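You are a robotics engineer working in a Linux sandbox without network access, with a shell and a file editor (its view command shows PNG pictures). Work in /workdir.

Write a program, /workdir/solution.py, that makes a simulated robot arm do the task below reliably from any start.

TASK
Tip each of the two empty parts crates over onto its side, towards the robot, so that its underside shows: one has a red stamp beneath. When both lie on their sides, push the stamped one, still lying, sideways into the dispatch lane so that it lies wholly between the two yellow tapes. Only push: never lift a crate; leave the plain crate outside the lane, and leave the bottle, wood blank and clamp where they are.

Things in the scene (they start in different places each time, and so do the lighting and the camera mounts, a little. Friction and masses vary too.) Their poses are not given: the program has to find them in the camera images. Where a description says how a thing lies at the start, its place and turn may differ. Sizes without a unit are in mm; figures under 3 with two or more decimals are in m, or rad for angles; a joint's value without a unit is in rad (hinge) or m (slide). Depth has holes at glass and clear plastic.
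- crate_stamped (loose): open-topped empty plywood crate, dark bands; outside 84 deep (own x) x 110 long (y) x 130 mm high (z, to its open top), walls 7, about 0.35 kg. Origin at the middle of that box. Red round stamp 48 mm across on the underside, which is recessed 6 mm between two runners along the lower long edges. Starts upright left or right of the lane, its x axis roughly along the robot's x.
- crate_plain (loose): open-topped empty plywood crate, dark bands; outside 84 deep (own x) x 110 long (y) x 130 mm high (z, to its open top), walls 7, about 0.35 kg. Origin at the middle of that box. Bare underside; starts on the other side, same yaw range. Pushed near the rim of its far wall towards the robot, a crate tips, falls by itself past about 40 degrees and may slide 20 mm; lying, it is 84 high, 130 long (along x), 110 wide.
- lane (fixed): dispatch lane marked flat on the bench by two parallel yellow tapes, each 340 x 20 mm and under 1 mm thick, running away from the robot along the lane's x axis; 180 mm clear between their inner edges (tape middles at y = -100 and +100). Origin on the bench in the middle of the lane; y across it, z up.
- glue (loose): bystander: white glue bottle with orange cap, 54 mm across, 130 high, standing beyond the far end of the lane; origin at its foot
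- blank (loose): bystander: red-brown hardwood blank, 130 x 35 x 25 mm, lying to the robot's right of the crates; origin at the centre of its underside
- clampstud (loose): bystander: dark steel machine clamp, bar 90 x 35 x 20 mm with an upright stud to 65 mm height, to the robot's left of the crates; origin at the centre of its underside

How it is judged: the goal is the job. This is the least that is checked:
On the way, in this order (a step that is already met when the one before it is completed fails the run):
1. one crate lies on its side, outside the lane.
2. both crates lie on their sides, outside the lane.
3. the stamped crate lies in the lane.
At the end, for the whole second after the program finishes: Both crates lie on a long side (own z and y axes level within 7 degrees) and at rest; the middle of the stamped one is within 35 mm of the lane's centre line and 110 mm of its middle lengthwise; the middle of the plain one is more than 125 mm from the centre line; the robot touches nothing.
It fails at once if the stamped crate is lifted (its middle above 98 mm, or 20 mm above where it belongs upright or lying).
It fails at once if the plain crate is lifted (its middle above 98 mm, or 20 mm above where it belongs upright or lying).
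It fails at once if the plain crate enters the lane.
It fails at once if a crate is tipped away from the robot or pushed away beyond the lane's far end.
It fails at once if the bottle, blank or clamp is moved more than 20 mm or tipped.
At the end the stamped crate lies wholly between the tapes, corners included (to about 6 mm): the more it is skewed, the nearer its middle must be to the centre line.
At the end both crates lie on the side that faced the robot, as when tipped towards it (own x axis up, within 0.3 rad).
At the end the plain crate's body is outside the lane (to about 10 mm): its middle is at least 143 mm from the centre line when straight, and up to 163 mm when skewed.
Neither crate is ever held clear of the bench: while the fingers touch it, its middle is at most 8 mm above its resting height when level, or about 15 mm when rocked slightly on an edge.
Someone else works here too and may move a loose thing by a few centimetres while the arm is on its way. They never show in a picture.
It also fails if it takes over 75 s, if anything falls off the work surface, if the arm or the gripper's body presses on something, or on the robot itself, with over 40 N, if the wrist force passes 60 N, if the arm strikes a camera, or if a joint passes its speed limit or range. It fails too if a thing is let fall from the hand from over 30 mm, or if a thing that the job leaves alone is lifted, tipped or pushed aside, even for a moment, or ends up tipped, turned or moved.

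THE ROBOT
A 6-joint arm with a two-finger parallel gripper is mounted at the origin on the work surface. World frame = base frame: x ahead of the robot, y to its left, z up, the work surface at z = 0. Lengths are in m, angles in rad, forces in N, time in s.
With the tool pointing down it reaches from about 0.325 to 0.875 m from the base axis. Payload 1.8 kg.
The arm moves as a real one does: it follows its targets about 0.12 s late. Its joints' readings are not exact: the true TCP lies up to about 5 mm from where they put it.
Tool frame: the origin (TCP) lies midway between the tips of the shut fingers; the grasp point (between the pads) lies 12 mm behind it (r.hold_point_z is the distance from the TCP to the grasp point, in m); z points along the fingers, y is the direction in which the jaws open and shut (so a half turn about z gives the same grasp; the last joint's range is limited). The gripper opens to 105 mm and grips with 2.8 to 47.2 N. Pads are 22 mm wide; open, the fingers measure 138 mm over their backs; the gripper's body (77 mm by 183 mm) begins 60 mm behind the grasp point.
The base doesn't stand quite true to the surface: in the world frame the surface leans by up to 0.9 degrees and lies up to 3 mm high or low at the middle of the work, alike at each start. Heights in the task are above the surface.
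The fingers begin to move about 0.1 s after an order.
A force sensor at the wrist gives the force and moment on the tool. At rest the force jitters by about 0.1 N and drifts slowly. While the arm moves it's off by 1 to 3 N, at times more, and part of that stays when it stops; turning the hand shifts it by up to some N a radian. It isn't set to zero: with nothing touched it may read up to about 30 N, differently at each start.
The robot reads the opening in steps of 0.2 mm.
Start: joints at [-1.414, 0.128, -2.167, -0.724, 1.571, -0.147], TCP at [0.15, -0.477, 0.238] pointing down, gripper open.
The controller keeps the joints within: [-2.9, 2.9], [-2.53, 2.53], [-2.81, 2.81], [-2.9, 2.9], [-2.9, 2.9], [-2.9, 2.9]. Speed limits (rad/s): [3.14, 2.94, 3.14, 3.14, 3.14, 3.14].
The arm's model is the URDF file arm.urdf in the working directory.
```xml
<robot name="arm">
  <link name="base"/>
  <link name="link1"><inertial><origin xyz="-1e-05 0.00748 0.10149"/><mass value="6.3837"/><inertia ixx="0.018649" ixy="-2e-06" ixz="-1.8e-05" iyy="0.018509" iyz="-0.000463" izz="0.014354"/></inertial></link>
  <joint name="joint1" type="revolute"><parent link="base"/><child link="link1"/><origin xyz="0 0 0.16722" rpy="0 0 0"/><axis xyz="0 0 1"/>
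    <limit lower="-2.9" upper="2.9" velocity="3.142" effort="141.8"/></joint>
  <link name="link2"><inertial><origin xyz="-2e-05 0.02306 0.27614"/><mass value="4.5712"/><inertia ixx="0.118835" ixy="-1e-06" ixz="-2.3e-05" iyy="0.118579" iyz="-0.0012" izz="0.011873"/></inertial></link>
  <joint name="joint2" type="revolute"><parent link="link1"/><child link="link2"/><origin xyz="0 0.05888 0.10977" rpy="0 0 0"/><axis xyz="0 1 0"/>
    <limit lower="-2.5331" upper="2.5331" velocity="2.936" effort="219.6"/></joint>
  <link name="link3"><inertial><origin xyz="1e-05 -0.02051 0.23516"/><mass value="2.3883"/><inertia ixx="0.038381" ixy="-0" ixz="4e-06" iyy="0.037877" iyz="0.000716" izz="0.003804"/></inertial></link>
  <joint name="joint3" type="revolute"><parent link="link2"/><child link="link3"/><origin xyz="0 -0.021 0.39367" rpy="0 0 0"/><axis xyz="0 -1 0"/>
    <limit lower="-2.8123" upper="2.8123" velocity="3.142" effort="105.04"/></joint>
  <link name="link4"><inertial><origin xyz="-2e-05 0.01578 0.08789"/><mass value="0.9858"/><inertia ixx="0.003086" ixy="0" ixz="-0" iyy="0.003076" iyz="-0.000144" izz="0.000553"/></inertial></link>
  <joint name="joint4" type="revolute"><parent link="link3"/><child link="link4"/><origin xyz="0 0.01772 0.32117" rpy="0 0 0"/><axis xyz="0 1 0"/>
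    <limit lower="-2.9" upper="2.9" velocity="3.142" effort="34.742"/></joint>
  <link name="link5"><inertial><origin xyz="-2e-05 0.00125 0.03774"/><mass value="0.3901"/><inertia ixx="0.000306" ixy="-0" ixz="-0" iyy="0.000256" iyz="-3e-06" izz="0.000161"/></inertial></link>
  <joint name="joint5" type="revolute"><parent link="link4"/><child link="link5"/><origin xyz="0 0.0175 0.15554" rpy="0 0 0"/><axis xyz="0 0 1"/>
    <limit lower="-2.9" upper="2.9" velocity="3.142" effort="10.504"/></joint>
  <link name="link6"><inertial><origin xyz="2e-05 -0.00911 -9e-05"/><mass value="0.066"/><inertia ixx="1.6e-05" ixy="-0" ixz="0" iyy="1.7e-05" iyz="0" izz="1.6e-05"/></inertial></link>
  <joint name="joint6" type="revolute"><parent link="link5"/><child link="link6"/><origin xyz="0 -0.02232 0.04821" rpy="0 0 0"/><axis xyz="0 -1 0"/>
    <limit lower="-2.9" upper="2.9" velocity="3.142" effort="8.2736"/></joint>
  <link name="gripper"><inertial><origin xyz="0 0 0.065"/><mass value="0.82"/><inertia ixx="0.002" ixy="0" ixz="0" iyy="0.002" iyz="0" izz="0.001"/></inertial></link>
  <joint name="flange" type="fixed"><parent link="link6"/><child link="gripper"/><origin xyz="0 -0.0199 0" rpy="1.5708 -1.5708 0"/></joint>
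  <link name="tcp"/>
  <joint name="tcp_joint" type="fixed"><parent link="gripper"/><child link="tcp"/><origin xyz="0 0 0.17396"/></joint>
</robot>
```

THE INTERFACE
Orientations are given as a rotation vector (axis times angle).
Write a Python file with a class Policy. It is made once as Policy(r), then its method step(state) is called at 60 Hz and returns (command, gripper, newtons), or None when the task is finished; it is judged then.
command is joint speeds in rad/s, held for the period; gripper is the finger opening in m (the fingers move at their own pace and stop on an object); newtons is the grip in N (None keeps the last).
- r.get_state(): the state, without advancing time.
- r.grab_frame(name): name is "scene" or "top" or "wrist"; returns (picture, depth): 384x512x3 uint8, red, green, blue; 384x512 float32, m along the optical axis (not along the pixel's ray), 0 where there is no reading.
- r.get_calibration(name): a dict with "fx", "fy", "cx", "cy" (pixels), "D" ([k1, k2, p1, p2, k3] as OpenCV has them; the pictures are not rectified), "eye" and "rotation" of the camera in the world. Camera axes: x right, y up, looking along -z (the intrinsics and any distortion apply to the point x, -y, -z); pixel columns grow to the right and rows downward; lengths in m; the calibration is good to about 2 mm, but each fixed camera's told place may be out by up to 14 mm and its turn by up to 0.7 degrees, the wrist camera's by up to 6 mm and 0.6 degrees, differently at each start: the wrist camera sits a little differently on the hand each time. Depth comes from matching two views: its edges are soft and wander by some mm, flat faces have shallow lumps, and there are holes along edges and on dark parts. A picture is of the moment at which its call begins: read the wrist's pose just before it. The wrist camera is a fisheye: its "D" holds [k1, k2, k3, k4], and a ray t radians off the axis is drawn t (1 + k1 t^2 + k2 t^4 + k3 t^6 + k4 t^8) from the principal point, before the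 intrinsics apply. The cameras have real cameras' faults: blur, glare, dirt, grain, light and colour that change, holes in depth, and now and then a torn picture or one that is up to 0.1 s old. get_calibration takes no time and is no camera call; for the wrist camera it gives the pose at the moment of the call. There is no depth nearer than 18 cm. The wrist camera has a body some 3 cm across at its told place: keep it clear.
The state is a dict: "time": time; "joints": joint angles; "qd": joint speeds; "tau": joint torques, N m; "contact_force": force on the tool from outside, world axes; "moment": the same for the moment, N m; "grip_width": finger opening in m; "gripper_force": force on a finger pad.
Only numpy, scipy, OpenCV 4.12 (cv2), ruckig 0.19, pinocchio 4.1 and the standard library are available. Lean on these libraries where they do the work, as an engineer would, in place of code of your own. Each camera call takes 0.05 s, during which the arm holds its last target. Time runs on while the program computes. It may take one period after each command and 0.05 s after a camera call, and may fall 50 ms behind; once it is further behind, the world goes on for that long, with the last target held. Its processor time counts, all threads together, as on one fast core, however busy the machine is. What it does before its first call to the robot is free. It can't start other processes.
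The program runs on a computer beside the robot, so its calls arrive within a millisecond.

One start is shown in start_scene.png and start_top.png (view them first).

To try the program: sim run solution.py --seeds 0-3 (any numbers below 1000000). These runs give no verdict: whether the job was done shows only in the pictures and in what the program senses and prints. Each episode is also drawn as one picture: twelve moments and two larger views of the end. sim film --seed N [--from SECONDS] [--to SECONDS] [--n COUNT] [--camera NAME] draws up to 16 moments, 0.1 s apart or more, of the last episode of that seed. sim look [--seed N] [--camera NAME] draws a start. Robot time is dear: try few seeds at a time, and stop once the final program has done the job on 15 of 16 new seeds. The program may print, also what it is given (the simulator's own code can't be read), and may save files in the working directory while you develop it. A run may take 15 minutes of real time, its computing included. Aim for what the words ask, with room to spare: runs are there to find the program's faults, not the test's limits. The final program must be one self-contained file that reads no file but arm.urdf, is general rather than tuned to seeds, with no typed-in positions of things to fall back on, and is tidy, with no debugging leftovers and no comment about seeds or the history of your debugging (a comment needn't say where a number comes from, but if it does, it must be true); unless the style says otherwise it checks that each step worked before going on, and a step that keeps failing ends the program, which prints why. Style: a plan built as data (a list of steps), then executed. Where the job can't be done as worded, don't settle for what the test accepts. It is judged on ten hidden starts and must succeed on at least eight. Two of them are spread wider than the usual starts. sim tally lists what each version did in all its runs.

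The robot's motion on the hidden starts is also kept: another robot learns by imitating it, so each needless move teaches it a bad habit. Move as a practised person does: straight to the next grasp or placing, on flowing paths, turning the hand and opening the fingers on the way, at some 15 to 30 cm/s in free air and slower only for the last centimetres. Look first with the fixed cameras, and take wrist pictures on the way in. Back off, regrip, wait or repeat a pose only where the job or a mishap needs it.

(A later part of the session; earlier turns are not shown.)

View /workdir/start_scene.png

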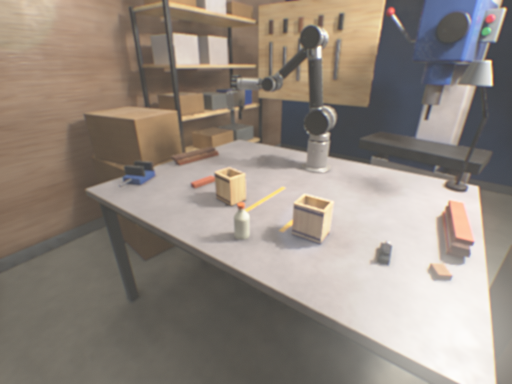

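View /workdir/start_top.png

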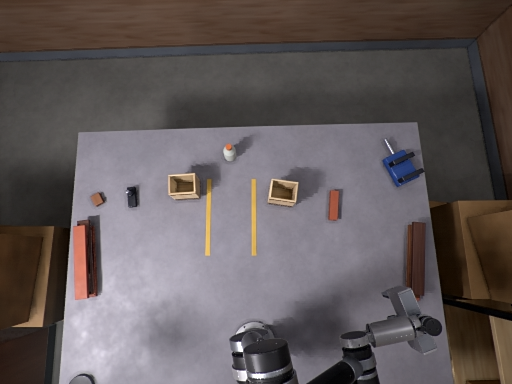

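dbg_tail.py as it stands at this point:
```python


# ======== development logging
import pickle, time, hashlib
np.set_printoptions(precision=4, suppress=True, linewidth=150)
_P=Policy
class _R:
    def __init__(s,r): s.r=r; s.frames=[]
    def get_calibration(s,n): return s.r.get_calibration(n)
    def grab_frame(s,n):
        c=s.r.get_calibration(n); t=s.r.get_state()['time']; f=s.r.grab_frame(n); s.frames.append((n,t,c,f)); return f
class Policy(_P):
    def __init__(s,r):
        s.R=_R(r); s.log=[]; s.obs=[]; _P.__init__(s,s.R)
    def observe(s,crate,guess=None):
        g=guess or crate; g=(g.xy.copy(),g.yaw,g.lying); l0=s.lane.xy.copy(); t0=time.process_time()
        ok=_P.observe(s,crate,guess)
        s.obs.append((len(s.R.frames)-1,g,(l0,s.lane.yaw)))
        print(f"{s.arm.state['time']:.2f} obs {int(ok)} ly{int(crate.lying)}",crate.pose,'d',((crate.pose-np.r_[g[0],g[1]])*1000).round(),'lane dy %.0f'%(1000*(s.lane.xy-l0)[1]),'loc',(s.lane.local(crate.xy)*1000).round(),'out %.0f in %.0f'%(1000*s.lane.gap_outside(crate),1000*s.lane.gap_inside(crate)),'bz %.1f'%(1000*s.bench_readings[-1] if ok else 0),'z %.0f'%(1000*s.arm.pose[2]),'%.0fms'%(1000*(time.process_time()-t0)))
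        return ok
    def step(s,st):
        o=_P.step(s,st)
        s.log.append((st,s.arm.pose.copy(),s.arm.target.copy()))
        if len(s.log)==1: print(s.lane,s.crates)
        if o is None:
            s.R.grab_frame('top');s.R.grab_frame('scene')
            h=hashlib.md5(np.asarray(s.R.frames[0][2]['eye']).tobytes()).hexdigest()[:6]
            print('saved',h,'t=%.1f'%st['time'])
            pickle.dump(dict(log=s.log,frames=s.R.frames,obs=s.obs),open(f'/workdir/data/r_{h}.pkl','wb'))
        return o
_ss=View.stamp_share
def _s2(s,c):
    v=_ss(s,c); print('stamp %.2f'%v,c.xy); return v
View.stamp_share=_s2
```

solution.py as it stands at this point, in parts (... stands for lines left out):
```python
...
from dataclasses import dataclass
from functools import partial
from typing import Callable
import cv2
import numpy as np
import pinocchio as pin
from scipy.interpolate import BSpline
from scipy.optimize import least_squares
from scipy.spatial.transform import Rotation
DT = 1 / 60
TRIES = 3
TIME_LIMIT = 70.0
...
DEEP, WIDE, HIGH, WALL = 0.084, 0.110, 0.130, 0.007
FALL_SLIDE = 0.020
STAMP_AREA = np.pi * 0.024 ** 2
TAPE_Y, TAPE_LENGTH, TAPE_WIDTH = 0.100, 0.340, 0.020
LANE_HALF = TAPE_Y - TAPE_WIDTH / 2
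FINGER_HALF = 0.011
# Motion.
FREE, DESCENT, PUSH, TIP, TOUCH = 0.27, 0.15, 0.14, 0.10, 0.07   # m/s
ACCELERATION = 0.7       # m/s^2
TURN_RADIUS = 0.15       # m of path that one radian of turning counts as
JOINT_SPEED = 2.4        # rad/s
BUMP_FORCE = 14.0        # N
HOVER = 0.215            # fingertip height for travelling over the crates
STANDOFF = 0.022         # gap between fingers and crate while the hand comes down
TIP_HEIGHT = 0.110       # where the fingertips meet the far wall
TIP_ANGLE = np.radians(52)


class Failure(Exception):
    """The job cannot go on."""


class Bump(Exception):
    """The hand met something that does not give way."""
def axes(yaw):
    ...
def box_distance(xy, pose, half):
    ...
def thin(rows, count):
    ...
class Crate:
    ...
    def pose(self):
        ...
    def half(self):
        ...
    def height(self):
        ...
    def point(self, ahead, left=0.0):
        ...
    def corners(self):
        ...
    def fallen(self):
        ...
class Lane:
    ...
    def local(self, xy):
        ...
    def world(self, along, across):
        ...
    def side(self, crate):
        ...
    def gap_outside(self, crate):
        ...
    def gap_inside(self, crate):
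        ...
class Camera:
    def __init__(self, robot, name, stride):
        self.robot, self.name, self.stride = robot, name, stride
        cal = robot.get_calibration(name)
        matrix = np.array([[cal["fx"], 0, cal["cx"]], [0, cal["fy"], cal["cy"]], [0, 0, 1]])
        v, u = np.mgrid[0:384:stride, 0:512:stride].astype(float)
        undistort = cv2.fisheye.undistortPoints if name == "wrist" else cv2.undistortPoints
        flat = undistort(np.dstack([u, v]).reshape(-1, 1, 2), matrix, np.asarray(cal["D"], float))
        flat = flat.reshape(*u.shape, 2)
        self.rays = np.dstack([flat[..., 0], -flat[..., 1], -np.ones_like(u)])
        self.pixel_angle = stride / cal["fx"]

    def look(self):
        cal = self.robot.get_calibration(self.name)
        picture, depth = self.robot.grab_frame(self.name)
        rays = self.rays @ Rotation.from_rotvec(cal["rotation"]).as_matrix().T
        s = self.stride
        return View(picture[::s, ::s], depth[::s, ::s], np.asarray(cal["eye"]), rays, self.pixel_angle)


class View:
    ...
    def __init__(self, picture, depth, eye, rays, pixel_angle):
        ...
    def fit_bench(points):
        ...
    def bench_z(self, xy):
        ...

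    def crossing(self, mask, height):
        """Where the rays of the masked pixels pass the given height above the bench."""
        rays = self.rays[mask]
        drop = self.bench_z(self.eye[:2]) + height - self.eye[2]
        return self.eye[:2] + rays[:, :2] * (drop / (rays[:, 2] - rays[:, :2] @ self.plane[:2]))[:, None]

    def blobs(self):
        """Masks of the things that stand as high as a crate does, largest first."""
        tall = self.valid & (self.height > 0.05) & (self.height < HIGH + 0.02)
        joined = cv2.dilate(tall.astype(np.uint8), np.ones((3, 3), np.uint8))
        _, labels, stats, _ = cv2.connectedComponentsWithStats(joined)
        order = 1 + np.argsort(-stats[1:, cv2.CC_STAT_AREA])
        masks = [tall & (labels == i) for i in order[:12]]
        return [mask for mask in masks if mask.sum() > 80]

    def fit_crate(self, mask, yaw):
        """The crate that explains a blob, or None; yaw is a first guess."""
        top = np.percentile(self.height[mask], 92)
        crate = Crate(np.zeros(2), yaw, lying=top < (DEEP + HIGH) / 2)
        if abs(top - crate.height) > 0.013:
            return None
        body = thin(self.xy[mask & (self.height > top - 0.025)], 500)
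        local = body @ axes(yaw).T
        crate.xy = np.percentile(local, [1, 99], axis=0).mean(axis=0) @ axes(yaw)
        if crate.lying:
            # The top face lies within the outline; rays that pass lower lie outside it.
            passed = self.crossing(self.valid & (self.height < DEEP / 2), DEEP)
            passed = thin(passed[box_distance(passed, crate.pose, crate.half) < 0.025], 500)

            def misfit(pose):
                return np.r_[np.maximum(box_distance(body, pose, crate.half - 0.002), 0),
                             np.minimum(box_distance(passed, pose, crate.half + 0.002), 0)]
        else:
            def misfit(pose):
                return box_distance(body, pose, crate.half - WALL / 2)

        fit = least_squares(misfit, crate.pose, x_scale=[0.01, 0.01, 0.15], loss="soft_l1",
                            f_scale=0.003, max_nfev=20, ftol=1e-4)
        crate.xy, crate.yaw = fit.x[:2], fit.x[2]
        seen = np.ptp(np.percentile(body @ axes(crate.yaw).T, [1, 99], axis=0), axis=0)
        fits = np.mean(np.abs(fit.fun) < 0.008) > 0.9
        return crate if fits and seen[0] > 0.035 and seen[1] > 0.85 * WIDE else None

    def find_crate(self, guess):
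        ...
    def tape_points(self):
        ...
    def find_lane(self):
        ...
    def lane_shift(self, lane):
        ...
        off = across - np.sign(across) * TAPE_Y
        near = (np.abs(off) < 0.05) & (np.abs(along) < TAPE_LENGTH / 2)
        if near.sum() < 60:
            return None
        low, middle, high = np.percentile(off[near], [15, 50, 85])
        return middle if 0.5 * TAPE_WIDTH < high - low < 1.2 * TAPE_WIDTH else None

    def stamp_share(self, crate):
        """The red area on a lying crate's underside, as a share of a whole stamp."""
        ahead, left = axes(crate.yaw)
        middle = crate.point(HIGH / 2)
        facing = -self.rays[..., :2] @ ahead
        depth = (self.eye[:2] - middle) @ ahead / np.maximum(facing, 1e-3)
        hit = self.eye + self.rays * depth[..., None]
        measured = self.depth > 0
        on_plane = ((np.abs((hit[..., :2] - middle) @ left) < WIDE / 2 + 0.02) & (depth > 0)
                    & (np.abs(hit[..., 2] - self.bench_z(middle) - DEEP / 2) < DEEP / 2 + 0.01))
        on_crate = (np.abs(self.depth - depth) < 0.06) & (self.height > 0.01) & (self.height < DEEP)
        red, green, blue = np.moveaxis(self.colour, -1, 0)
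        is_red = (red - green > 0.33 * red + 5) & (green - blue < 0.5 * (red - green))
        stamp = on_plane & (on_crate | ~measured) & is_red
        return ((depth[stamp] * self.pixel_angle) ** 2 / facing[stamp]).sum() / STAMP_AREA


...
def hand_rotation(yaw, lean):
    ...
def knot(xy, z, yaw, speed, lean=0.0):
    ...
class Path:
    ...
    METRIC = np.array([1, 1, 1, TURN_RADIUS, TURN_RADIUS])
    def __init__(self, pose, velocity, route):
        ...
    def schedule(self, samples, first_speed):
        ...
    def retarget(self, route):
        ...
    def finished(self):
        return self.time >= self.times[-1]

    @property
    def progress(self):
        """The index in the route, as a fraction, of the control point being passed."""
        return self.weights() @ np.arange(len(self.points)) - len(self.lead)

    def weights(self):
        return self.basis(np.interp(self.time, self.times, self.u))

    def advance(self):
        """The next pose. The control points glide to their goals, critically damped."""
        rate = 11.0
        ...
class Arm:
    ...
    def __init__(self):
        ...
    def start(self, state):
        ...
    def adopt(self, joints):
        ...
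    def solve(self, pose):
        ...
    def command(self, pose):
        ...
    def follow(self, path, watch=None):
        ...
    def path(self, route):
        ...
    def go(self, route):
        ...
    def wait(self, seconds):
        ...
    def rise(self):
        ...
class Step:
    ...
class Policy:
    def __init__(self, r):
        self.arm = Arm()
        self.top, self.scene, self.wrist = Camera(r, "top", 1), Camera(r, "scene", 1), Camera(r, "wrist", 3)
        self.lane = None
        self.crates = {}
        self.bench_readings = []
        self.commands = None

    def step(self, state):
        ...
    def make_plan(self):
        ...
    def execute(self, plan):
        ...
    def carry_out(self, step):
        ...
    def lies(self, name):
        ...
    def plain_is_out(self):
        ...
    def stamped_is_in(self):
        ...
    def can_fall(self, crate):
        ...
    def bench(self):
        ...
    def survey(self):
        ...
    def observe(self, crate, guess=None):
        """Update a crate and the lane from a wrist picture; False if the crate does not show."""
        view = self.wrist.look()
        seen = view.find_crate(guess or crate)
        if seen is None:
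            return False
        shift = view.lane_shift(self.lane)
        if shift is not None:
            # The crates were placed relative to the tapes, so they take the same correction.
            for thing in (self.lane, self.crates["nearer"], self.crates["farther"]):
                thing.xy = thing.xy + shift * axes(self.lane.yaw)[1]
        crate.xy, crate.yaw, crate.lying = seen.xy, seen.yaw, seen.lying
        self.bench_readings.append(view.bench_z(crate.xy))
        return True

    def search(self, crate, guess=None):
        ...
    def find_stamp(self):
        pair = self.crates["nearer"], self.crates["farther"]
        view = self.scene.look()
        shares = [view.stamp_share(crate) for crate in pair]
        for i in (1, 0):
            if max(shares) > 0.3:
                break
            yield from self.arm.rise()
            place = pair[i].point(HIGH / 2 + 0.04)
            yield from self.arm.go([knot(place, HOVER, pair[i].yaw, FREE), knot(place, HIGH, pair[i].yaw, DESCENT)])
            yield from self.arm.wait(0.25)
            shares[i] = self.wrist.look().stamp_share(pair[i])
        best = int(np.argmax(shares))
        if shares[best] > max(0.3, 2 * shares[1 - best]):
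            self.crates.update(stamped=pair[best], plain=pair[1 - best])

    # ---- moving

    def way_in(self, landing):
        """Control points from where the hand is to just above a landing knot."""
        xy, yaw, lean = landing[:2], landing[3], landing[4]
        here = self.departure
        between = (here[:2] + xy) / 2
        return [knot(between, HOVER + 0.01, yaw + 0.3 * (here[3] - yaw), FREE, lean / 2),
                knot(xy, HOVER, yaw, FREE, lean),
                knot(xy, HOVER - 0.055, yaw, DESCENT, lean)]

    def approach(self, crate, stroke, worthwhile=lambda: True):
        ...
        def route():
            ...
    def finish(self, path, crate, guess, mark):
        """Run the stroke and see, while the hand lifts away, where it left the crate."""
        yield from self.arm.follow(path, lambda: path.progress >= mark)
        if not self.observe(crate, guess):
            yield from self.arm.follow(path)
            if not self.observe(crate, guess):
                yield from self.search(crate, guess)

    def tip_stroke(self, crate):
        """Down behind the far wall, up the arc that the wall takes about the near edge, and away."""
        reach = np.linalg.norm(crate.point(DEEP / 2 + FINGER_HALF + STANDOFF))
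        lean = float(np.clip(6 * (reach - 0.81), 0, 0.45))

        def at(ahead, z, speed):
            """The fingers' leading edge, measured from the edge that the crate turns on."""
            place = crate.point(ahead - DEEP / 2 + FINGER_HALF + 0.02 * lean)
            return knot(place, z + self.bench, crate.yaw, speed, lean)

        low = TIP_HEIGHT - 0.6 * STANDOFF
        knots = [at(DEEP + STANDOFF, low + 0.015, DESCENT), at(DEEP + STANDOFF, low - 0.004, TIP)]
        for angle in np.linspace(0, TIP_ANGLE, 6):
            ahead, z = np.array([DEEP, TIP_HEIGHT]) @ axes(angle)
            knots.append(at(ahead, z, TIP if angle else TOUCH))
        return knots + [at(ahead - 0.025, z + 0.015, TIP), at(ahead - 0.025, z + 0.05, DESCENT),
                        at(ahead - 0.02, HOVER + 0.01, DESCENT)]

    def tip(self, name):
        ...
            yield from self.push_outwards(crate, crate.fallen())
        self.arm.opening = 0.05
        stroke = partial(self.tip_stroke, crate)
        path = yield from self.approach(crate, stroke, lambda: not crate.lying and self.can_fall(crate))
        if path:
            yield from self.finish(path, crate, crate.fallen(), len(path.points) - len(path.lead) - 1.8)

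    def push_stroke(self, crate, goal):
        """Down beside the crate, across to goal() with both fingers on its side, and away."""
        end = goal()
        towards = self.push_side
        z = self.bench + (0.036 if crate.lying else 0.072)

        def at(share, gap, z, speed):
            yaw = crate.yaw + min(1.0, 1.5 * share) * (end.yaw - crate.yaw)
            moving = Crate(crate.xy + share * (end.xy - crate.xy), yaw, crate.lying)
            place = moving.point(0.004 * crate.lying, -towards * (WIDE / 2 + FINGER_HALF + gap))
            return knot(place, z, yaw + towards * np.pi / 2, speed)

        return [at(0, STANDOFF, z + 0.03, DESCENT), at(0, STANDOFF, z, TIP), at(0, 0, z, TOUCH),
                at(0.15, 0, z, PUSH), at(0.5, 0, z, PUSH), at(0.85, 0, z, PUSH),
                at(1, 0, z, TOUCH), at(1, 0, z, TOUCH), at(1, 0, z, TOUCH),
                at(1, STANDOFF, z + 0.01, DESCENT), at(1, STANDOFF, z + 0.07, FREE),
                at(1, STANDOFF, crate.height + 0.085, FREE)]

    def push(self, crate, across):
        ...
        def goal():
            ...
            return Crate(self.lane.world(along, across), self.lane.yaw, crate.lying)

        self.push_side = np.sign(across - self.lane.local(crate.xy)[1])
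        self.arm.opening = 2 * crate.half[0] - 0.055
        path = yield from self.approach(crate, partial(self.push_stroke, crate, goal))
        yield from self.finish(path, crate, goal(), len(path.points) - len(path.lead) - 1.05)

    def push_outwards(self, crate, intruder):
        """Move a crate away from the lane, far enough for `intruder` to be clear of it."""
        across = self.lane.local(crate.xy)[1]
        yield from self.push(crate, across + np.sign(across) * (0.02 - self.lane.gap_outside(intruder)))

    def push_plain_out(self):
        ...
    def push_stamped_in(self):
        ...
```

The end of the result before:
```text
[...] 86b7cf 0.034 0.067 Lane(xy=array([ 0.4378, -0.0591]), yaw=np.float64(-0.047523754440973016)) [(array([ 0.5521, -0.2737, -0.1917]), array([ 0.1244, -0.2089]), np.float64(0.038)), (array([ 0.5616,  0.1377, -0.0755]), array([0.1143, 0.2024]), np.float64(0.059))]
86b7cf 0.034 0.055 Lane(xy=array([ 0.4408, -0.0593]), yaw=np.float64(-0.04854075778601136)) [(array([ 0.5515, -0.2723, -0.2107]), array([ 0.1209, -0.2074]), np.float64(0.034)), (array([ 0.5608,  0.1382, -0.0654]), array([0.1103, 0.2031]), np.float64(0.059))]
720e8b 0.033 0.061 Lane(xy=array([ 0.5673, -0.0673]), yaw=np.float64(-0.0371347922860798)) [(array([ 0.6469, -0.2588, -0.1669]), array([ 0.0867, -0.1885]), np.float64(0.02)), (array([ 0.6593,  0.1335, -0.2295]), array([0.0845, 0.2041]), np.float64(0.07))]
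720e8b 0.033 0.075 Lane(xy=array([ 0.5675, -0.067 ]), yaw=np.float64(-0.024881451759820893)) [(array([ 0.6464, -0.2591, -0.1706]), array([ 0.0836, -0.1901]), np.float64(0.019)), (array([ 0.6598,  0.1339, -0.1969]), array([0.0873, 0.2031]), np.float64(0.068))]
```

```bash
cd /workdir; cat > dev.sh <<'E'
cat solution.py dbg_tail.py > dev.py; sim run dev.py --seeds $1
E
sh dev.sh 0; ls pics
```

```text
seed 0: ran (20.1 s, 0.05 s of it while the program computed)
  peaks (forces smoothed over 0.04 s; joint_speed as a share of its limit): {'wrist_N': 7.77, 'joint_speed': 0.44}
  printed:
    Lane(xy=array([ 0.519 , -0.0006]), yaw=np.float64(-0.05668921049794028)) {'nearer': Crate(xy=array([ 0.6196, -0.1994]), yaw=np.float64(0.04603557088017445), lying=np.False_), 'farther': Crate(xy=array([0.6539, 0.2158]), yaw=np.float64(-0.2573433348642524), lying=np.False_)}
    2.12 obs 1 ly0 [ 0.6104 -0.2051  0.039 ] d [-9. -6. -7.] lane dy 0 loc [ 103. -199.] out 50 in -168 bz 1.0 z 216 12ms
    2.68 obs 1 ly0 [ 0.6134 -0.2043  0.0314] d [ 3.  1. -8.] lane dy 0 loc [ 106. -198.] out 50 in -167 bz 0.8 z 197 13ms
    3.05 obs 1 ly0 [ 0.5376 -0.2055  0.0243] d [-76.  -1.  -7.] lane dy 0 loc [  30. -204.] out 55 in -172 bz 1.2 z 160 13ms
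    3.87 obs 1 ly0 [ 0.6136 -0.2043  0.0398] d [76.  1. 16.] lane dy -4 loc [ 106. -194.] out 46 in -163 bz 0.5 z 216 12ms
    4.12 obs 1 ly0 [ 0.6135 -0.2039  0.0402] d [-0.  0.  0.] lane dy 0 loc [ 106. -194.] out 46 in -163 bz 0.6 z 198 13ms
    4.37 obs 1 ly0 [ 0.6142 -0.2056  0.0369] d [ 1. -2. -3.] lane dy 0 loc [ 107. -196.] out 47 in -165 bz 0.8 z 160 11ms
    7.05 obs 1 ly1 [ 0.5032 -0.2077  0.0372] d [6. 2. 0.] lane dy -1 loc [  -4. -203.] out 52 in -174 bz 0.4 z 194 21ms
    8.53 obs 1 ly0 [ 0.6472  0.2107 -0.2511] d [-6. -1.  6.] lane dy 0 loc [116. 222.] out 70 in -194 bz 4.3 z 218 16ms
    8.97 obs 1 ly0 [ 0.6479  0.2124 -0.2606] d [ 1.  2. -9.] lane dy -0 loc [117. 224.] out 72 in -196 bz 3.6 z 197 20ms
    9.28 obs 1 ly0 [ 0.6482  0.2136 -0.255 ] d [0. 1. 6.] lane dy 5 loc [117. 220.] out 68 in -192 bz 3.4 z 159 12ms
    11.97 obs 1 ly1 [ 0.5403  0.24   -0.2509] d [ 5. -3.  4.] lane dy -4 loc [  8. 245.] out 88 in -221 bz 3.0 z 197 15ms
    stamp 0.64 [ 0.5032 -0.2065]
    stamp 0.01 [0.5403 0.24  ]
    13.98 obs 1 ly1 [ 0.5068 -0.2084  0.0349] d [ 4. -2. -2.] lane dy -4 loc [  -0. -201.] out 50 in -171 bz 0.3 z 218 22ms
    14.48 obs 1 ly1 [ 0.5082 -0.2096  0.0412] d [ 1. -1.  6.] lane dy -1 loc [   1. -201.] out 50 in -172 bz 0.4 z 198 16ms
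    14.85 obs 1 ly1 [ 0.5093 -0.2092  0.0357] d [ 1.  0. -5.] lane dy -1 loc [   2. -200.] out 49 in -170 bz 0.4 z 152 15ms
    18.50 obs 1 ly1 [ 0.5194 -0.0147 -0.0397] d [-1. -5. 17.] lane dy 3 loc [ 1. -8.] out -138 in 26 bz 1.6 z 166 18ms
    Done: the stamped crate lies in the lane and the plain one outside it.
    saved 97f292 t=18.7
seed 0 drawn, picture: /workdir/pics/film_7_0.png
1 run
film_7_0.png
```

View /workdir/pics/film_7_0.png

```bash
cd /workdir; cat > an.py <<'E'
import sys,pickle,numpy as np,cv2,pinocchio as pin
h=sys.argv[1];o=pickle.load(open(f'data/r_{h}.pkl','rb'))
ims=[]
for n,t,c,(im,dep) in o['frames']:
    if n!='wrist': continue
    z=cv2.applyColorMap(np.clip((dep-.15)/.35*255,0,255).astype(np.uint8),cv2.COLORMAP_TURBO);z[dep==0]=0
    a=cv2.resize(np.hstack([im[...,::-1],z]),None,fx=.5,fy=.5,interpolation=cv2.INTER_AREA);cv2.putText(a,'%.2f'%t,(5,15),0,.5,(0,255,0));ims.append(a)
while len(ims)%3: ims.append(ims[0]*0)
cv2.imwrite('w.png',np.vstack([np.hstack(ims[i:i+3]) for i in range(0,len(ims),3)]))
m=pin.buildModelFromUrdf('arm.urdf');d=m.createData();f=m.getFrameId('tcp')
T=np.array([l[0]['time'] for l in o['log']]);P=[];V=[]
for s,_,_ in o['log']:
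    pin.framesForwardKinematics(m,d,s['joints']);P.append(d.oMf[f].translation.copy());V.append(pin.computeFrameJacobian(m,d,s['joints'],f,pin.LOCAL_WORLD_ALIGNED)[:3]@s['qd'])
P=np.array(P);V=np.array(V);Rf=np.array([l[1] for l in o['log']]);F=np.array([l[0]['contact_force'] for l in o['log']]);F-=F[0]
def plot(xs,ys,xr,yr,W=1500,Hh=250,step=None):
    a=np.full((Hh,W,3),255,np.uint8)
    X=lambda x:(np.asarray(x)-xr[0])/(xr[1]-xr[0])*W;Y=lambda y:Hh-(np.asarray(y)-yr[0])/(yr[1]-yr[0])*Hh
    for g in np.arange(np.ceil(yr[0]/step[1])*step[1],yr[1],step[1]): cv2.line(a,(0,int(Y(g))),(W,int(Y(g))),(220,)*3);cv2.putText(a,'%.2f'%g,(0,int(Y(g))),0,.35,(0,0,0))
    for g in np.arange(np.ceil(xr[0]/step[0])*step[0],xr[1],step[0]): cv2.line(a,(int(X(g)),0),(int(X(g)),Hh),(220,)*3);cv2.putText(a,'%.2f'%g,(int(X(g)),Hh-3),0,.35,(0,0,0))
    for x,y,c in zip(xs,ys,[(0,0,255),(0,150,0),(255,0,0)]): cv2.polylines(a,[np.c_[X(x),Y(y)].astype(np.int32)],False,c,1,cv2.LINE_AA)
    return a
tr=(0,T[-1])
cv2.imwrite('p.png',np.vstack([plot([T],[np.linalg.norm(V,axis=1)],tr,(0,.4),step=(1,.05)),plot([T]*3,F.T,tr,(-10,10),step=(1,2)),
 np.hstack([plot([P[:,0],Rf[:,0]],[P[:,2],Rf[:,2]],(.35,.85),(0,.33),750,500,(.05,.05)),plot([-P[:,1],-Rf[:,1]],[P[:,0],Rf[:,0]],(-.55,.55),(.12,.85),750,500,(.1,.1))])]))
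print('end err',P[-1]-Rf[-1,:3])
E
python3 an.py 97f292
```

View /workdir/w.png

View /workdir/p.png

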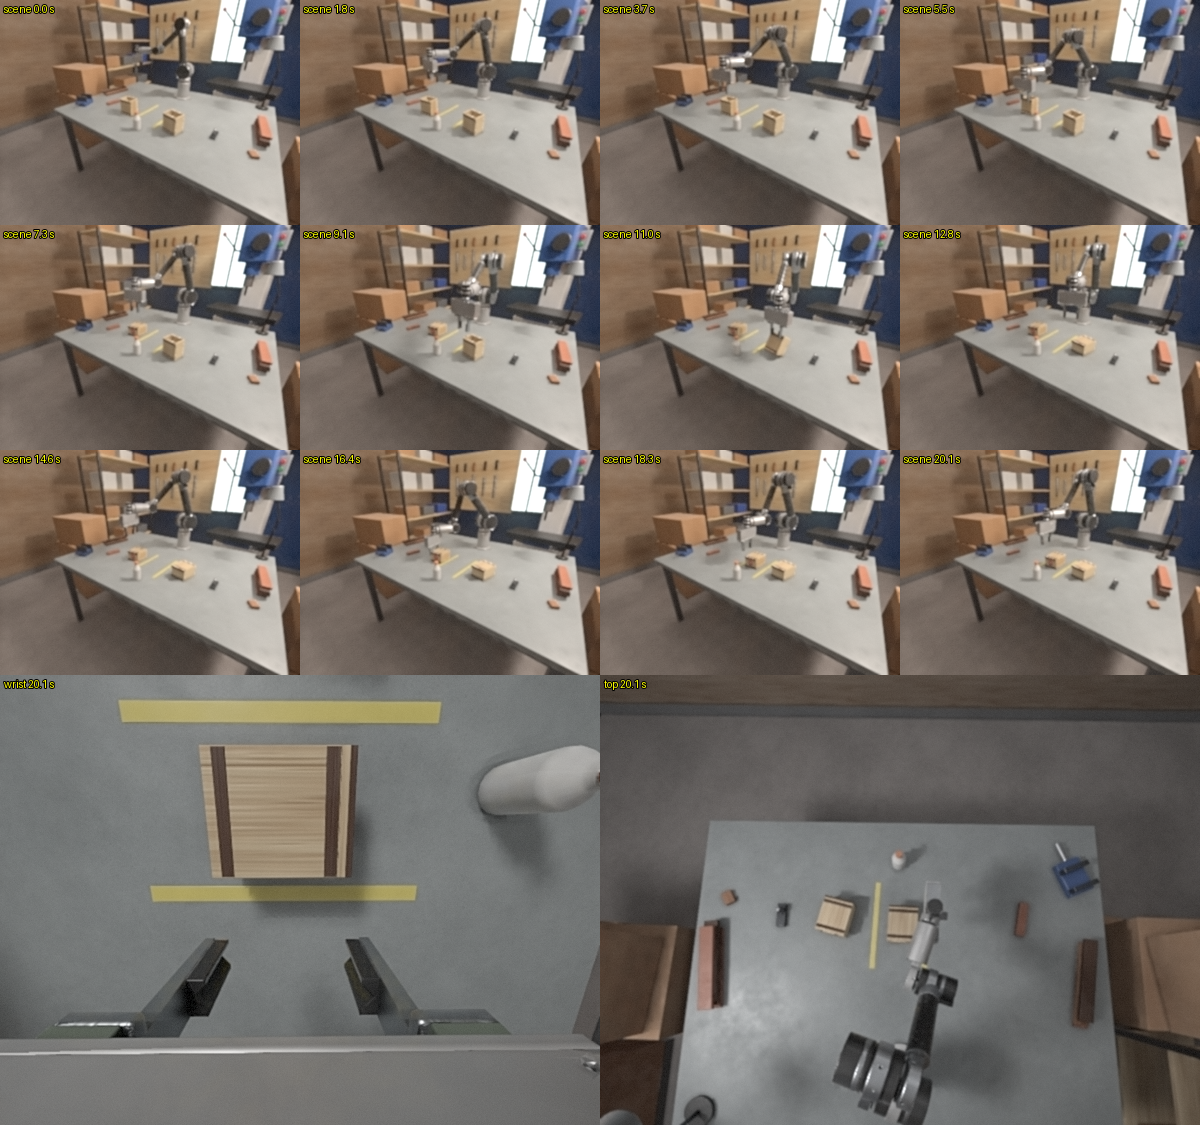

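```text
end err [-0.00087079  0.00278601  0.00161778]
```

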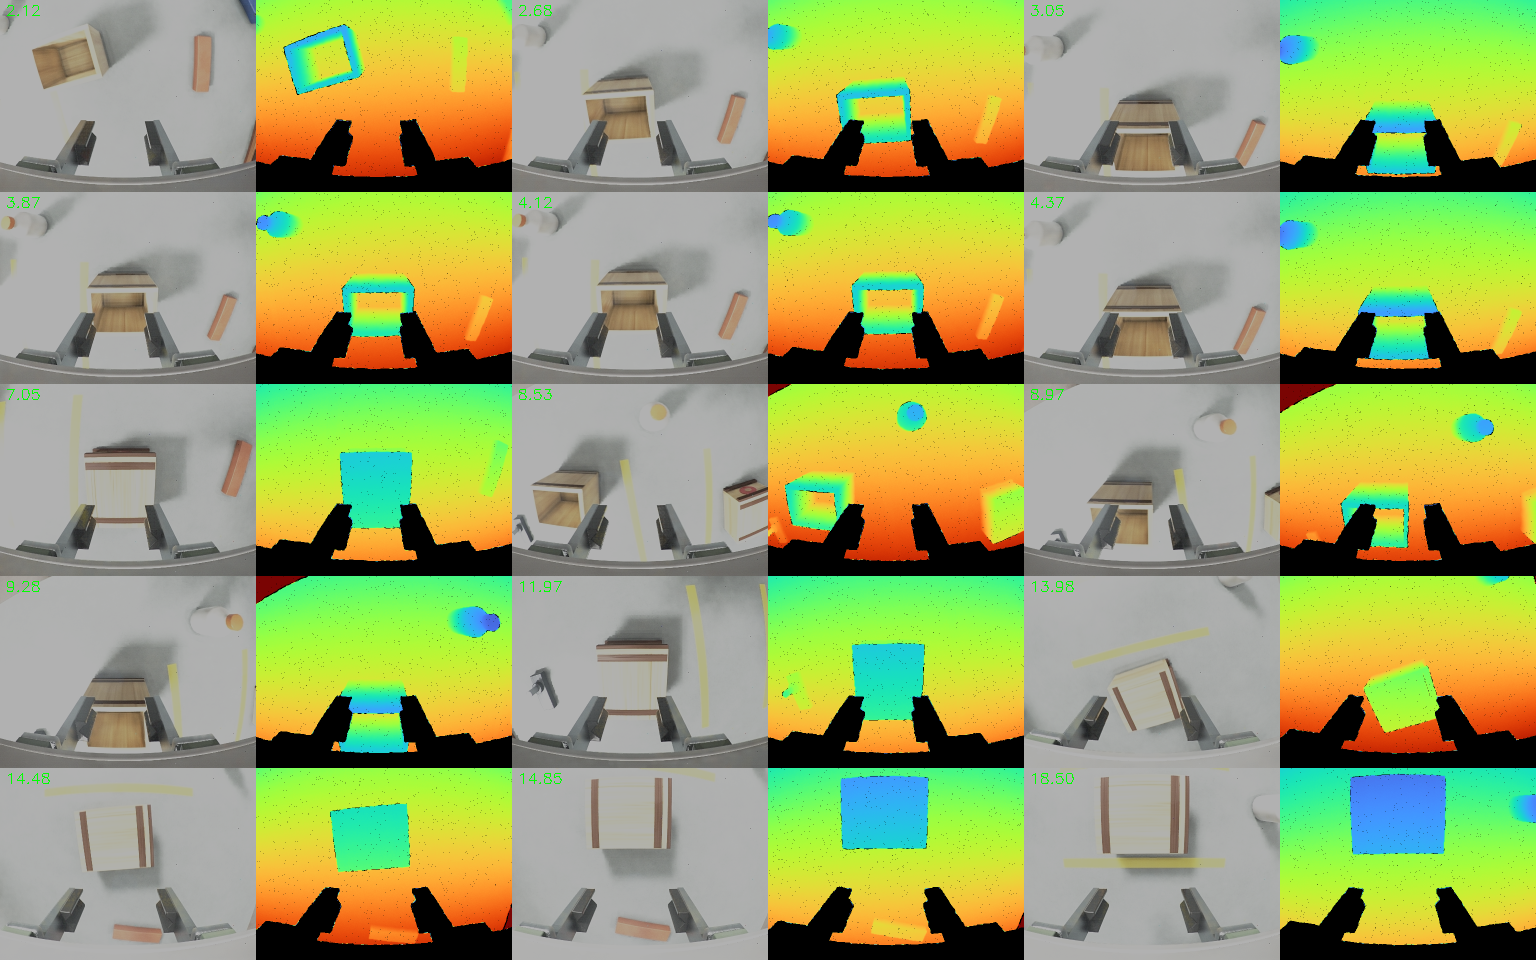

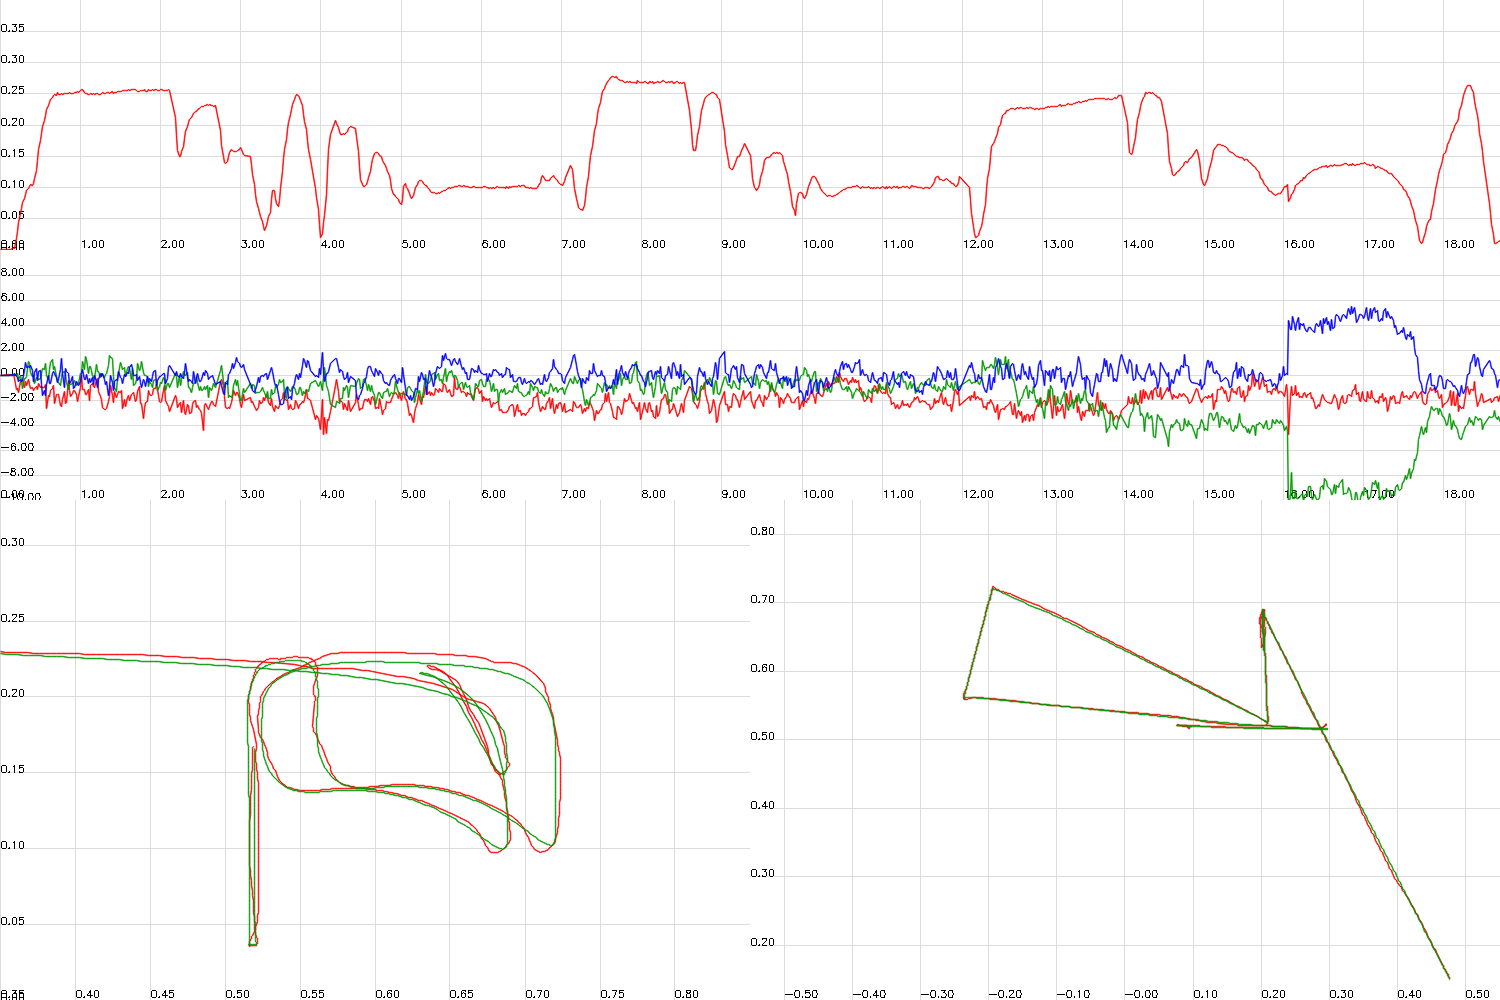

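```bash
cd /workdir; cat > ed.py <<'E'
s=open('solution.py').read()
def rep(a,b):
    global s
    assert s.count(a)==1,(s.count(a),a); s=s.replace(a,b)
def between(a,b,new):
    global s
    i=s.index(a);j=s.index(b,i) if b else len(s); s=s[:i]+new+s[j:]
rep('''flat[..., 1], -np.ones_like(u)])''','''flat[..., 1], -np.ones_like(u)]).astype(np.float32)''')
rep('''        rays = self.rays @ Rotation.from_rotvec(cal["rotation"]).as_matrix().T
''','''        rays = cv2.transform(self.rays, Rotation.from_rotvec(cal["rotation"]).as_matrix())
''')
between('    def blobs(','    def fit_crate','''    def blobs(self):
        """Masks of the things that stand as high as a crate does, largest first."""
        tall = self.valid & (self.height > 0.05) & (self.height < HIGH + 0.02)
        _, labels, stats, _ = cv2.connectedComponentsWithStats(tall.astype(np.uint8))
        area = stats[:, cv2.CC_STAT_AREA]
        blobs = []
        for label in [i for i in np.argsort(-area) if i and area[i] > 25][:16]:
            piece = labels == label
            middle = np.median(self.xy[piece], axis=0)
            # The fingers may cut one crate into several pieces.
            whole = next((mask for place, mask in blobs if np.linalg.norm(place - middle) < 0.1), None)
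            if whole is None:
                blobs.append((middle, piece))
            else:
                whole |= piece
        return [mask for _, mask in blobs if mask.sum() > 80]

''')
rep('''        body = thin(self.xy[mask & (self.height > top - 0.025)], 500)
''','''        body = thin(self.xy[mask & (self.height > top - 0.025)], 500).astype(float)
''')
rep('seen[0] > 0.035 and seen[1] > 0.85 * WIDE','seen[0] > 0.055 and seen[1] > 0.85 * WIDE')
between('    def stamp_share','# ------','''    def clutter_height(self, crate, pose, half):
        """How high the things other than the crate stand within a rectangle."""
        raised = self.valid & (self.height > 0.015)
        xy = self.xy[raised]
        within = (box_distance(xy, pose, half) < 0) & (box_distance(xy, crate.pose, crate.half) > 0.025)
        return np.percentile(self.height[raised][within], 98) if within.sum() > 20 else 0.0

    def stamp_share(self, crate):
        """The red area on a lying crate's underside, as a share of a whole stamp."""
        red, green, blue = np.moveaxis(self.colour, -1, 0)
        is_red = (red - green > 0.33 * red + 5) & (green - blue < 0.5 * (red - green))
        rays, measured, height = self.rays[is_red], self.depth[is_red], self.height[is_red]
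        ahead, left = axes(crate.yaw)
        middle = crate.point(HIGH / 2)
        facing = np.maximum(-rays[:, :2] @ ahead, 1e-3)
        depth = (self.eye[:2] - middle) @ ahead / facing
        hit = self.eye + rays * depth[:, None]
        on_face = ((np.abs((hit[:, :2] - middle) @ left) < WIDE / 2 + 0.02) & (depth > 0)
                   & (np.abs(hit[:, 2] - self.bench_z(middle) - DEEP / 2) < DEEP / 2 + 0.01))
        on_crate = (np.abs(measured - depth) < 0.06) & (height > 0.01) & (height < DEEP)
        stamp = on_face & (on_crate | (measured == 0))
        return ((depth[stamp] * self.pixel_angle) ** 2 / facing[stamp]).sum() / STAMP_AREA


''')
rep('''    def weights(self):''','''    @property
    def remaining(self):
        """How many control points, as a fraction, are still ahead."""
        return len(self.points) - len(self.lead) - 1 - self.progress

    def weights(self):''')
rep('''        self.bench_readings = []
''','''        self.bench_readings = []
        self.wrist_view = self.scene_view = None
''')
rep('''        self.bench_readings.append(view.bench_z(crate.xy))
''','''        self.bench_readings.append(view.bench_z(crate.xy))
        self.wrist_view = view
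''')
rep('''        view = self.scene.look()
        shares''','''        view, self.scene_view = self.scene_view or self.scene.look(), None
        shares''')
rep('''STANDOFF = 0.022 ''','''LAST_LOOK = 0.160        # fingertip height for the last picture before a stroke
STANDOFF = 0.022 ''')
between('    def way_in','    def tip_stroke','''    def approach(self, crate, stroke, wanted=lambda: True):
        """Head for the first knot of stroke(), correcting by wrist pictures on the way.

        Returns the path, which goes on through the stroke, once a picture from just above has
        confirmed the crate's place; None if the pictures show that the stroke is not wanted.
        """
        start = self.arm.pose

        def route():
            knots = stroke()
            xy, yaw, lean = knots[0][:2], knots[0][3], knots[0][4]
            return [knot((start[:2] + xy) / 2, HOVER + 0.01, yaw + 0.3 * (start[3] - yaw), FREE, lean / 2),
                    knot(xy, HOVER, yaw, FREE, lean), knot(xy, LAST_LOOK, yaw, DESCENT, lean)] + knots

        def confirmed():
            before = crate.corners()
            return self.observe(crate) and np.abs(crate.corners() - before).max() < 0.014

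        path = self.arm.path(route())
        for mark in (1.1, 2.0):
            yield from self.arm.follow(path, lambda: path.progress >= mark)
            steady = confirmed()
            if not wanted():
                return None
            path.retarget(route())
        if steady:
            return path
        for attempt in range(TRIES):
            if attempt:
                yield from self.search(crate)
            yield from self.arm.go(route()[2:3])
            yield from self.arm.wait(0.1)
            if confirmed():
                return self.arm.path(stroke()) if wanted() else None
        raise Failure("the crate's place cannot be confirmed")

    def finish(self, path, crate, guess, remaining):
        """Run the stroke and see, while the hand lifts away, where it left the crate."""
        yield from self.arm.follow(path, lambda: path.remaining <= remaining)
        if not self.observe(crate, guess):
            yield from self.arm.follow(path)
            if not self.observe(crate, guess):
                yield from self.search(crate, guess)

''')
between('        if path:\n','    def push_stroke','''        if path is None:
            return
        if any(other.lying for other in self.crates.values()):
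            yield from self.arm.follow(path, lambda: path.remaining <= 1.9)
            self.scene_view = self.scene.look()
        yield from self.finish(path, crate, crate.fallen(), 0.9)

''')
between('    def push_stroke','    def push_outwards','''    def push_stroke(self, crate, towards, goal):
        """Down beside the crate, across to goal() with both fingers on its side, and away."""
        end = goal()

        def at(share, gap, z, speed):
            yaw = crate.yaw + min(1.0, 1.5 * share) * (end.yaw - crate.yaw)
            moving = Crate(crate.xy + share * (end.xy - crate.xy), yaw, crate.lying)
            place = moving.point(0.004 * crate.lying, -towards * (WIDE / 2 + FINGER_HALF + gap))
            return knot(place, z + self.bench, yaw + towards * np.pi / 2, speed)

        # Low on a lying crate; higher where the gripper's body must clear a rim, or the fingers a bystander.
        z = PUSH_LOW if crate.lying else PUSH_HIGH
        if self.wrist_view:
            landing = np.r_[at(0, STANDOFF, z, TOUCH)[:2], crate.yaw]
            clutter = self.wrist_view.clutter_height(crate, landing, (crate.half[0] + 0.005, FINGER_HALF + 0.012))
            z = np.clip(clutter + 0.018, z, PUSH_HIGH)
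        return [at(0, STANDOFF, z + 0.03, DESCENT), at(0, STANDOFF, z, TIP), at(0, 0.4 * STANDOFF, z, TOUCH),
                at(0, -0.005, z, TOUCH), at(0.2, 0, z, PUSH), at(0.5, 0, z, PUSH), at(0.85, 0, z, PUSH),
                at(1, 0, z, TIP), at(1, 0, z, TOUCH), at(1, 0, z, TOUCH),
                at(1, STANDOFF, z + 0.01, DESCENT), at(1, STANDOFF, z + 0.07, FREE),
                at(1, STANDOFF, crate.height + 0.095, FREE)]

    def push(self, crate, across):
        """Slide a crate sideways, squaring it, until its middle is `across` left of the lane's."""
        def goal():
            along = self.lane.local(crate.xy)[0]
            if crate.lying:
                along = np.clip(along, -0.07, 0.07)
            return Crate(self.lane.world(along, across), self.lane.yaw, crate.lying)

        towards = np.sign(across - self.lane.local(crate.xy)[1])
        self.arm.opening = 2 * crate.half[0] - 0.055
        path = yield from self.approach(crate, partial(self.push_stroke, crate, towards, goal))
        yield from self.finish(path, crate, goal(), 0.0)

''')
rep('''TIP_ANGLE = np.radians(52)
''','''TIP_ANGLE = np.radians(52)
PUSH_LOW, PUSH_HIGH = 0.036, 0.072   # fingertip heights for sliding a crate
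''')
open('solution.py','w').write(s)
E
python3 ed.py; sh dev.sh 1-4
```

```text
seed 1: ran (23.02 s, 0.05 s of it while the program computed)
  peaks (forces smoothed over 0.04 s; joint_speed as a share of its limit): {'wrist_N': 4.98, 'joint_speed': 0.54}
  printed:
    Lane(xy=array([0.4899, 0.1899]), yaw=np.float64(0.04698404495018548)) {'nearer': Crate(xy=array([ 0.6066, -0.0345]), yaw=np.float64(0.010585318890784144), lying=np.False_), 'farther': Crate(xy=array([0.576 , 0.3953]), yaw=np.float64(0.07539056874658727), lying=np.False_)}
    2.82 obs 1 ly0 [ 0.6131 -0.0531 -0.0037] d [  6. -19. -14.] lane dy -15 loc [ 112. -233.] out 86 in -200 bz -0.4 z 202 17ms
    3.28 obs 1 ly0 [ 0.6136 -0.0545  0.0031] d [ 1. -1.  7.] lane dy -1 loc [ 112. -233.] out 87 in -200 bz 0.0 z 160 13ms
    5.95 obs 1 ly1 [ 0.5003 -0.0527  0.0121] d [4. 2. 9.] lane dy -0 loc [  -1. -226.] out 79 in -193 bz -0.5 z 190 13ms
    7.78 obs 1 ly0 [0.5856 0.3802 0.0504] d [  9.   2. -25.] lane dy -3 loc [105. 205.] out 60 in -170 bz 2.2 z 203 14ms
    8.15 obs 1 ly0 [0.586  0.3795 0.0584] d [ 0. -1.  8.] lane dy -1 loc [105. 205.] out 60 in -171 bz 2.4 z 161 20ms
    10.87 obs 1 ly1 [0.4729 0.3743 0.0599] d [4. 2. 1.] lane dy 0 loc [ -8. 205.] out 59 in -171 bz 1.8 z 190 16ms
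    stamp 0.28 [ 0.5005 -0.0558]
    stamp 0.00 [0.4729 0.3743]
    stamp 0.00 [0.4729 0.3743]
    stamp 0.50 [ 0.5005 -0.0558]
    17.00 obs 1 ly1 [ 0.4993 -0.0579  0.018 ] d [-1. -2.  6.] lane dy 0 loc [  -2. -228.] out 81 in -195 bz -0.6 z 202 10ms
    17.37 obs 1 ly1 [ 0.5012 -0.0585  0.005 ] d [  2.  -1. -13.] lane dy 0 loc [  -0. -229.] out 81 in -196 bz -0.7 z 151 12ms
    21.42 obs 1 ly1 [0.4905 0.1665 0.0662] d [-0. -3. 19.] lane dy -8 loc [-1.  4.] out -142 in 30 bz 0.5 z 181 12ms
    Done: the stamped crate lies in the lane and the plain one outside it.
    saved dd03d9 t=21.6
seed 2: ran (18.58 s, 0.07 s of it while the program computed)
  peaks (forces smoothed over 0.04 s; joint_speed as a share of its limit): {'wrist_N': 8.02, 'joint_speed': 0.41}
  printed:
    Lane(xy=array([0.5629, 0.0139]), yaw=np.float64(-0.04499059725796024)) {'nearer': Crate(xy=array([ 0.6501, -0.1947]), yaw=np.float64(-0.2369034227195407), lying=np.False_), 'farther': Crate(xy=array([0.6835, 0.2254]), yaw=np.float64(-0.20242301525445613), lying=np.False_)}
    2.60 obs 1 ly0 [ 0.6369 -0.2024 -0.2301] d [-13.  -8.   7.] lane dy -7 loc [  84. -206.] out 54 in -178 bz -3.4 z 202 18ms
    3.03 obs 1 ly0 [ 0.6372 -0.2036 -0.24  ] d [  0.  -1. -10.] lane dy 0 loc [  84. -208.] out 55 in -180 bz -2.9 z 160 15ms
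    5.70 obs 1 ly1 [ 0.5281 -0.1766 -0.2328] d [ 5. -1.  7.] lane dy 2 loc [ -26. -187.] out 31 in -163 bz -3.2 z 186 17ms
    7.47 obs 1 ly0 [ 0.6722  0.2186 -0.206 ] d [-11.  -2.  -4.] lane dy -4 loc [100. 218.] out 67 in -189 bz -0.9 z 203 16ms
    7.85 obs 1 ly0 [ 0.6718  0.2175 -0.1969] d [-0. -1.  9.] lane dy -1 loc [100. 218.] out 67 in -188 bz -0.5 z 158 14ms
    10.58 obs 1 ly1 [ 0.5619  0.2389 -0.1969] d [ 5. -1.  0.] lane dy 1 loc [-11. 233.] out 79 in -207 bz -0.7 z 188 29ms
    stamp 0.37 [ 0.5279 -0.1805]
    stamp 0.00 [0.5619 0.2389]
    12.77 obs 1 ly1 [ 0.5348 -0.1806 -0.2356] d [ 7. -0. -3.] lane dy -4 loc [ -19. -183.] out 27 in -160 bz -3.4 z 204 12ms
    13.20 obs 1 ly1 [ 0.5362 -0.1802 -0.2458] d [  1.   0. -10.] lane dy -0 loc [ -18. -183.] out 26 in -160 bz -3.1 z 152 18ms
    16.98 obs 1 ly1 [ 0.5446 -0.0035 -0.049 ] d [ 0. -6. -4.] lane dy -0 loc [-17.  -6.] out -140 in 29 bz -2.1 z 178 13ms
    Done: the stamped crate lies in the lane and the plain one outside it.
    saved 779264 t=17.2
seed 3: ran (18.6 s, 0.05 s of it while the program computed)
  peaks (forces smoothed over 0.04 s; joint_speed as a share of its limit): {'wrist_N': 6.51, 'joint_speed': 0.42}
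  printed:
    Lane(xy=array([0.5161, 0.0005]), yaw=np.float64(0.00905626222837184)) {'nearer': Crate(xy=array([ 0.6334, -0.2241]), yaw=np.float64(-0.14067010632113372), lying=np.False_), 'farther': Crate(xy=array([0.6017, 0.2083]), yaw=np.float64(-0.010741831975433547), lying=np.False_)}
    2.52 obs 1 ly0 [ 0.6331 -0.219  -0.137 ] d [-0.  5.  4.] lane dy 11 loc [ 115. -231.] out 81 in -202 bz 0.7 z 202 16ms
    2.95 obs 1 ly0 [ 0.6341 -0.2201 -0.1369] d [ 1. -1.  0.] lane dy -4 loc [ 116. -229.] out 78 in -199 bz 0.9 z 161 19ms
    5.62 obs 1 ly1 [ 0.5234 -0.2024 -0.142 ] d [ 5.  2. -5.] lane dy 1 loc [   5. -211.] out 57 in -185 bz 0.5 z 191 16ms
    7.40 obs 1 ly0 [0.6038 0.2131 0.0001] d [ 2. -3. 11.] lane dy -1 loc [ 90. 205.] out 59 in -170 bz 3.4 z 203 17ms
    7.77 obs 1 ly0 [0.6042 0.2116 0.0007] d [ 0. -1.  1.] lane dy -1 loc [ 90. 204.] out 59 in -170 bz 3.4 z 161 13ms
    10.48 obs 1 ly1 [0.4919 0.213  0.0049] d [5. 1. 4.] lane dy 0 loc [-22. 206.] out 61 in -172 bz 2.9 z 191 17ms
    stamp 0.80 [ 0.5234 -0.2043]
    stamp 0.00 [0.4919 0.213 ]
    12.63 obs 1 ly1 [ 0.524  -0.2025 -0.1333] d [1. 2. 9.] lane dy 0 loc [   6. -210.] out 56 in -183 bz 0.2 z 204 12ms
    13.07 obs 1 ly1 [ 0.5247 -0.2024 -0.135 ] d [ 1.  0. -2.] lane dy -1 loc [   7. -209.] out 55 in -183 bz 0.3 z 152 15ms
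    17.00 obs 1 ly1 [ 0.524   0.0055 -0.0019] d [  1.  -1. -11.] lane dy -0 loc [ 8. -1.] out -145 in 34 bz 1.5 z 182 13ms
    Done: the stamped crate lies in the lane and the plain one outside it.
    saved 266c4f t=17.2
seed 4: ran (29.87 s, 0.07 s of it while the program computed)
  peaks (forces smoothed over 0.04 s; joint_speed as a share of its limit): {'wrist_N': 3.64, 'joint_speed': 0.21}
  printed:
    Lane(xy=array([ 0.4378, -0.0591]), yaw=np.float64(-0.04752375464928732)) {'nearer': Crate(xy=array([ 0.5521, -0.2737]), yaw=np.float64(-0.19168665475801966), lying=np.False_), 'farther': Crate(xy=array([0.5616, 0.1377]), yaw=np.float64(-0.07550671016083216), lying=np.False_)}
    2.20 obs 1 ly0 [ 0.5603 -0.2828 -0.1791] d [ 8. -9. 13.] lane dy -6 loc [ 133. -211.] out 61 in -181 bz -6.9 z 202 23ms
    2.62 obs 1 ly0 [ 0.5611 -0.2847 -0.1811] d [ 1. -2. -2.] lane dy 1 loc [ 134. -214.] out 64 in -184 bz -6.6 z 159 10ms
    5.28 obs 1 ly1 [ 0.4523 -0.2619 -0.1808] d [6. 2. 0.] lane dy -2 loc [  24. -195.] out 42 in -168 bz -6.9 z 184 16ms
    7.00 obs 1 ly0 [ 0.5682  0.129  -0.0585] d [ 7. -2. 17.] lane dy -2 loc [121. 203.] out 58 in -169 bz -4.1 z 204 16ms
    7.38 obs 1 ly0 [ 0.5689  0.1282 -0.0622] d [ 1. -1. -4.] lane dy -1 loc [122. 203.] out 57 in -169 bz -4.1 z 158 12ms
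    10.13 obs 1 ly1 [ 0.458   0.136  -0.0543] d [6. 1. 8.] lane dy 0 loc [ 11. 205.] out 60 in -171 bz -4.5 z 183 18ms
    stamp 0.15 [ 0.4521 -0.2644]
    stamp 0.00 [0.458 0.136]
    stamp 0.00 [0.458 0.136]
    stamp 0.00 [ 0.4521 -0.2644]
    Trying again: find the stamp.
    stamp 0.10 [ 0.4521 -0.2644]
    stamp 0.00 [0.458 0.136]
    stamp 0.00 [0.458 0.136]
    stamp 0.00 [ 0.4521 -0.2644]
    Trying again: find the stamp.
    stamp 0.12 [ 0.4521 -0.2644]
    stamp 0.00 [0.458 0.136]
    stamp 0.00 [0.458 0.136]
    stamp 0.00 [ 0.4521 -0.2644]
    Stopped at 'find the stamp': it did not work in 3 tries.
    saved 86b7cf t=28.5
seed 1 drawn, picture: /workdir/pics/film_11_1.png
seed 2 drawn, picture: /workdir/pics/film_11_2.png
seed 3 drawn, picture: /workdir/pics/film_11_3.png
seed 4 drawn, picture: /workdir/pics/film_11_4.png
4 run
```

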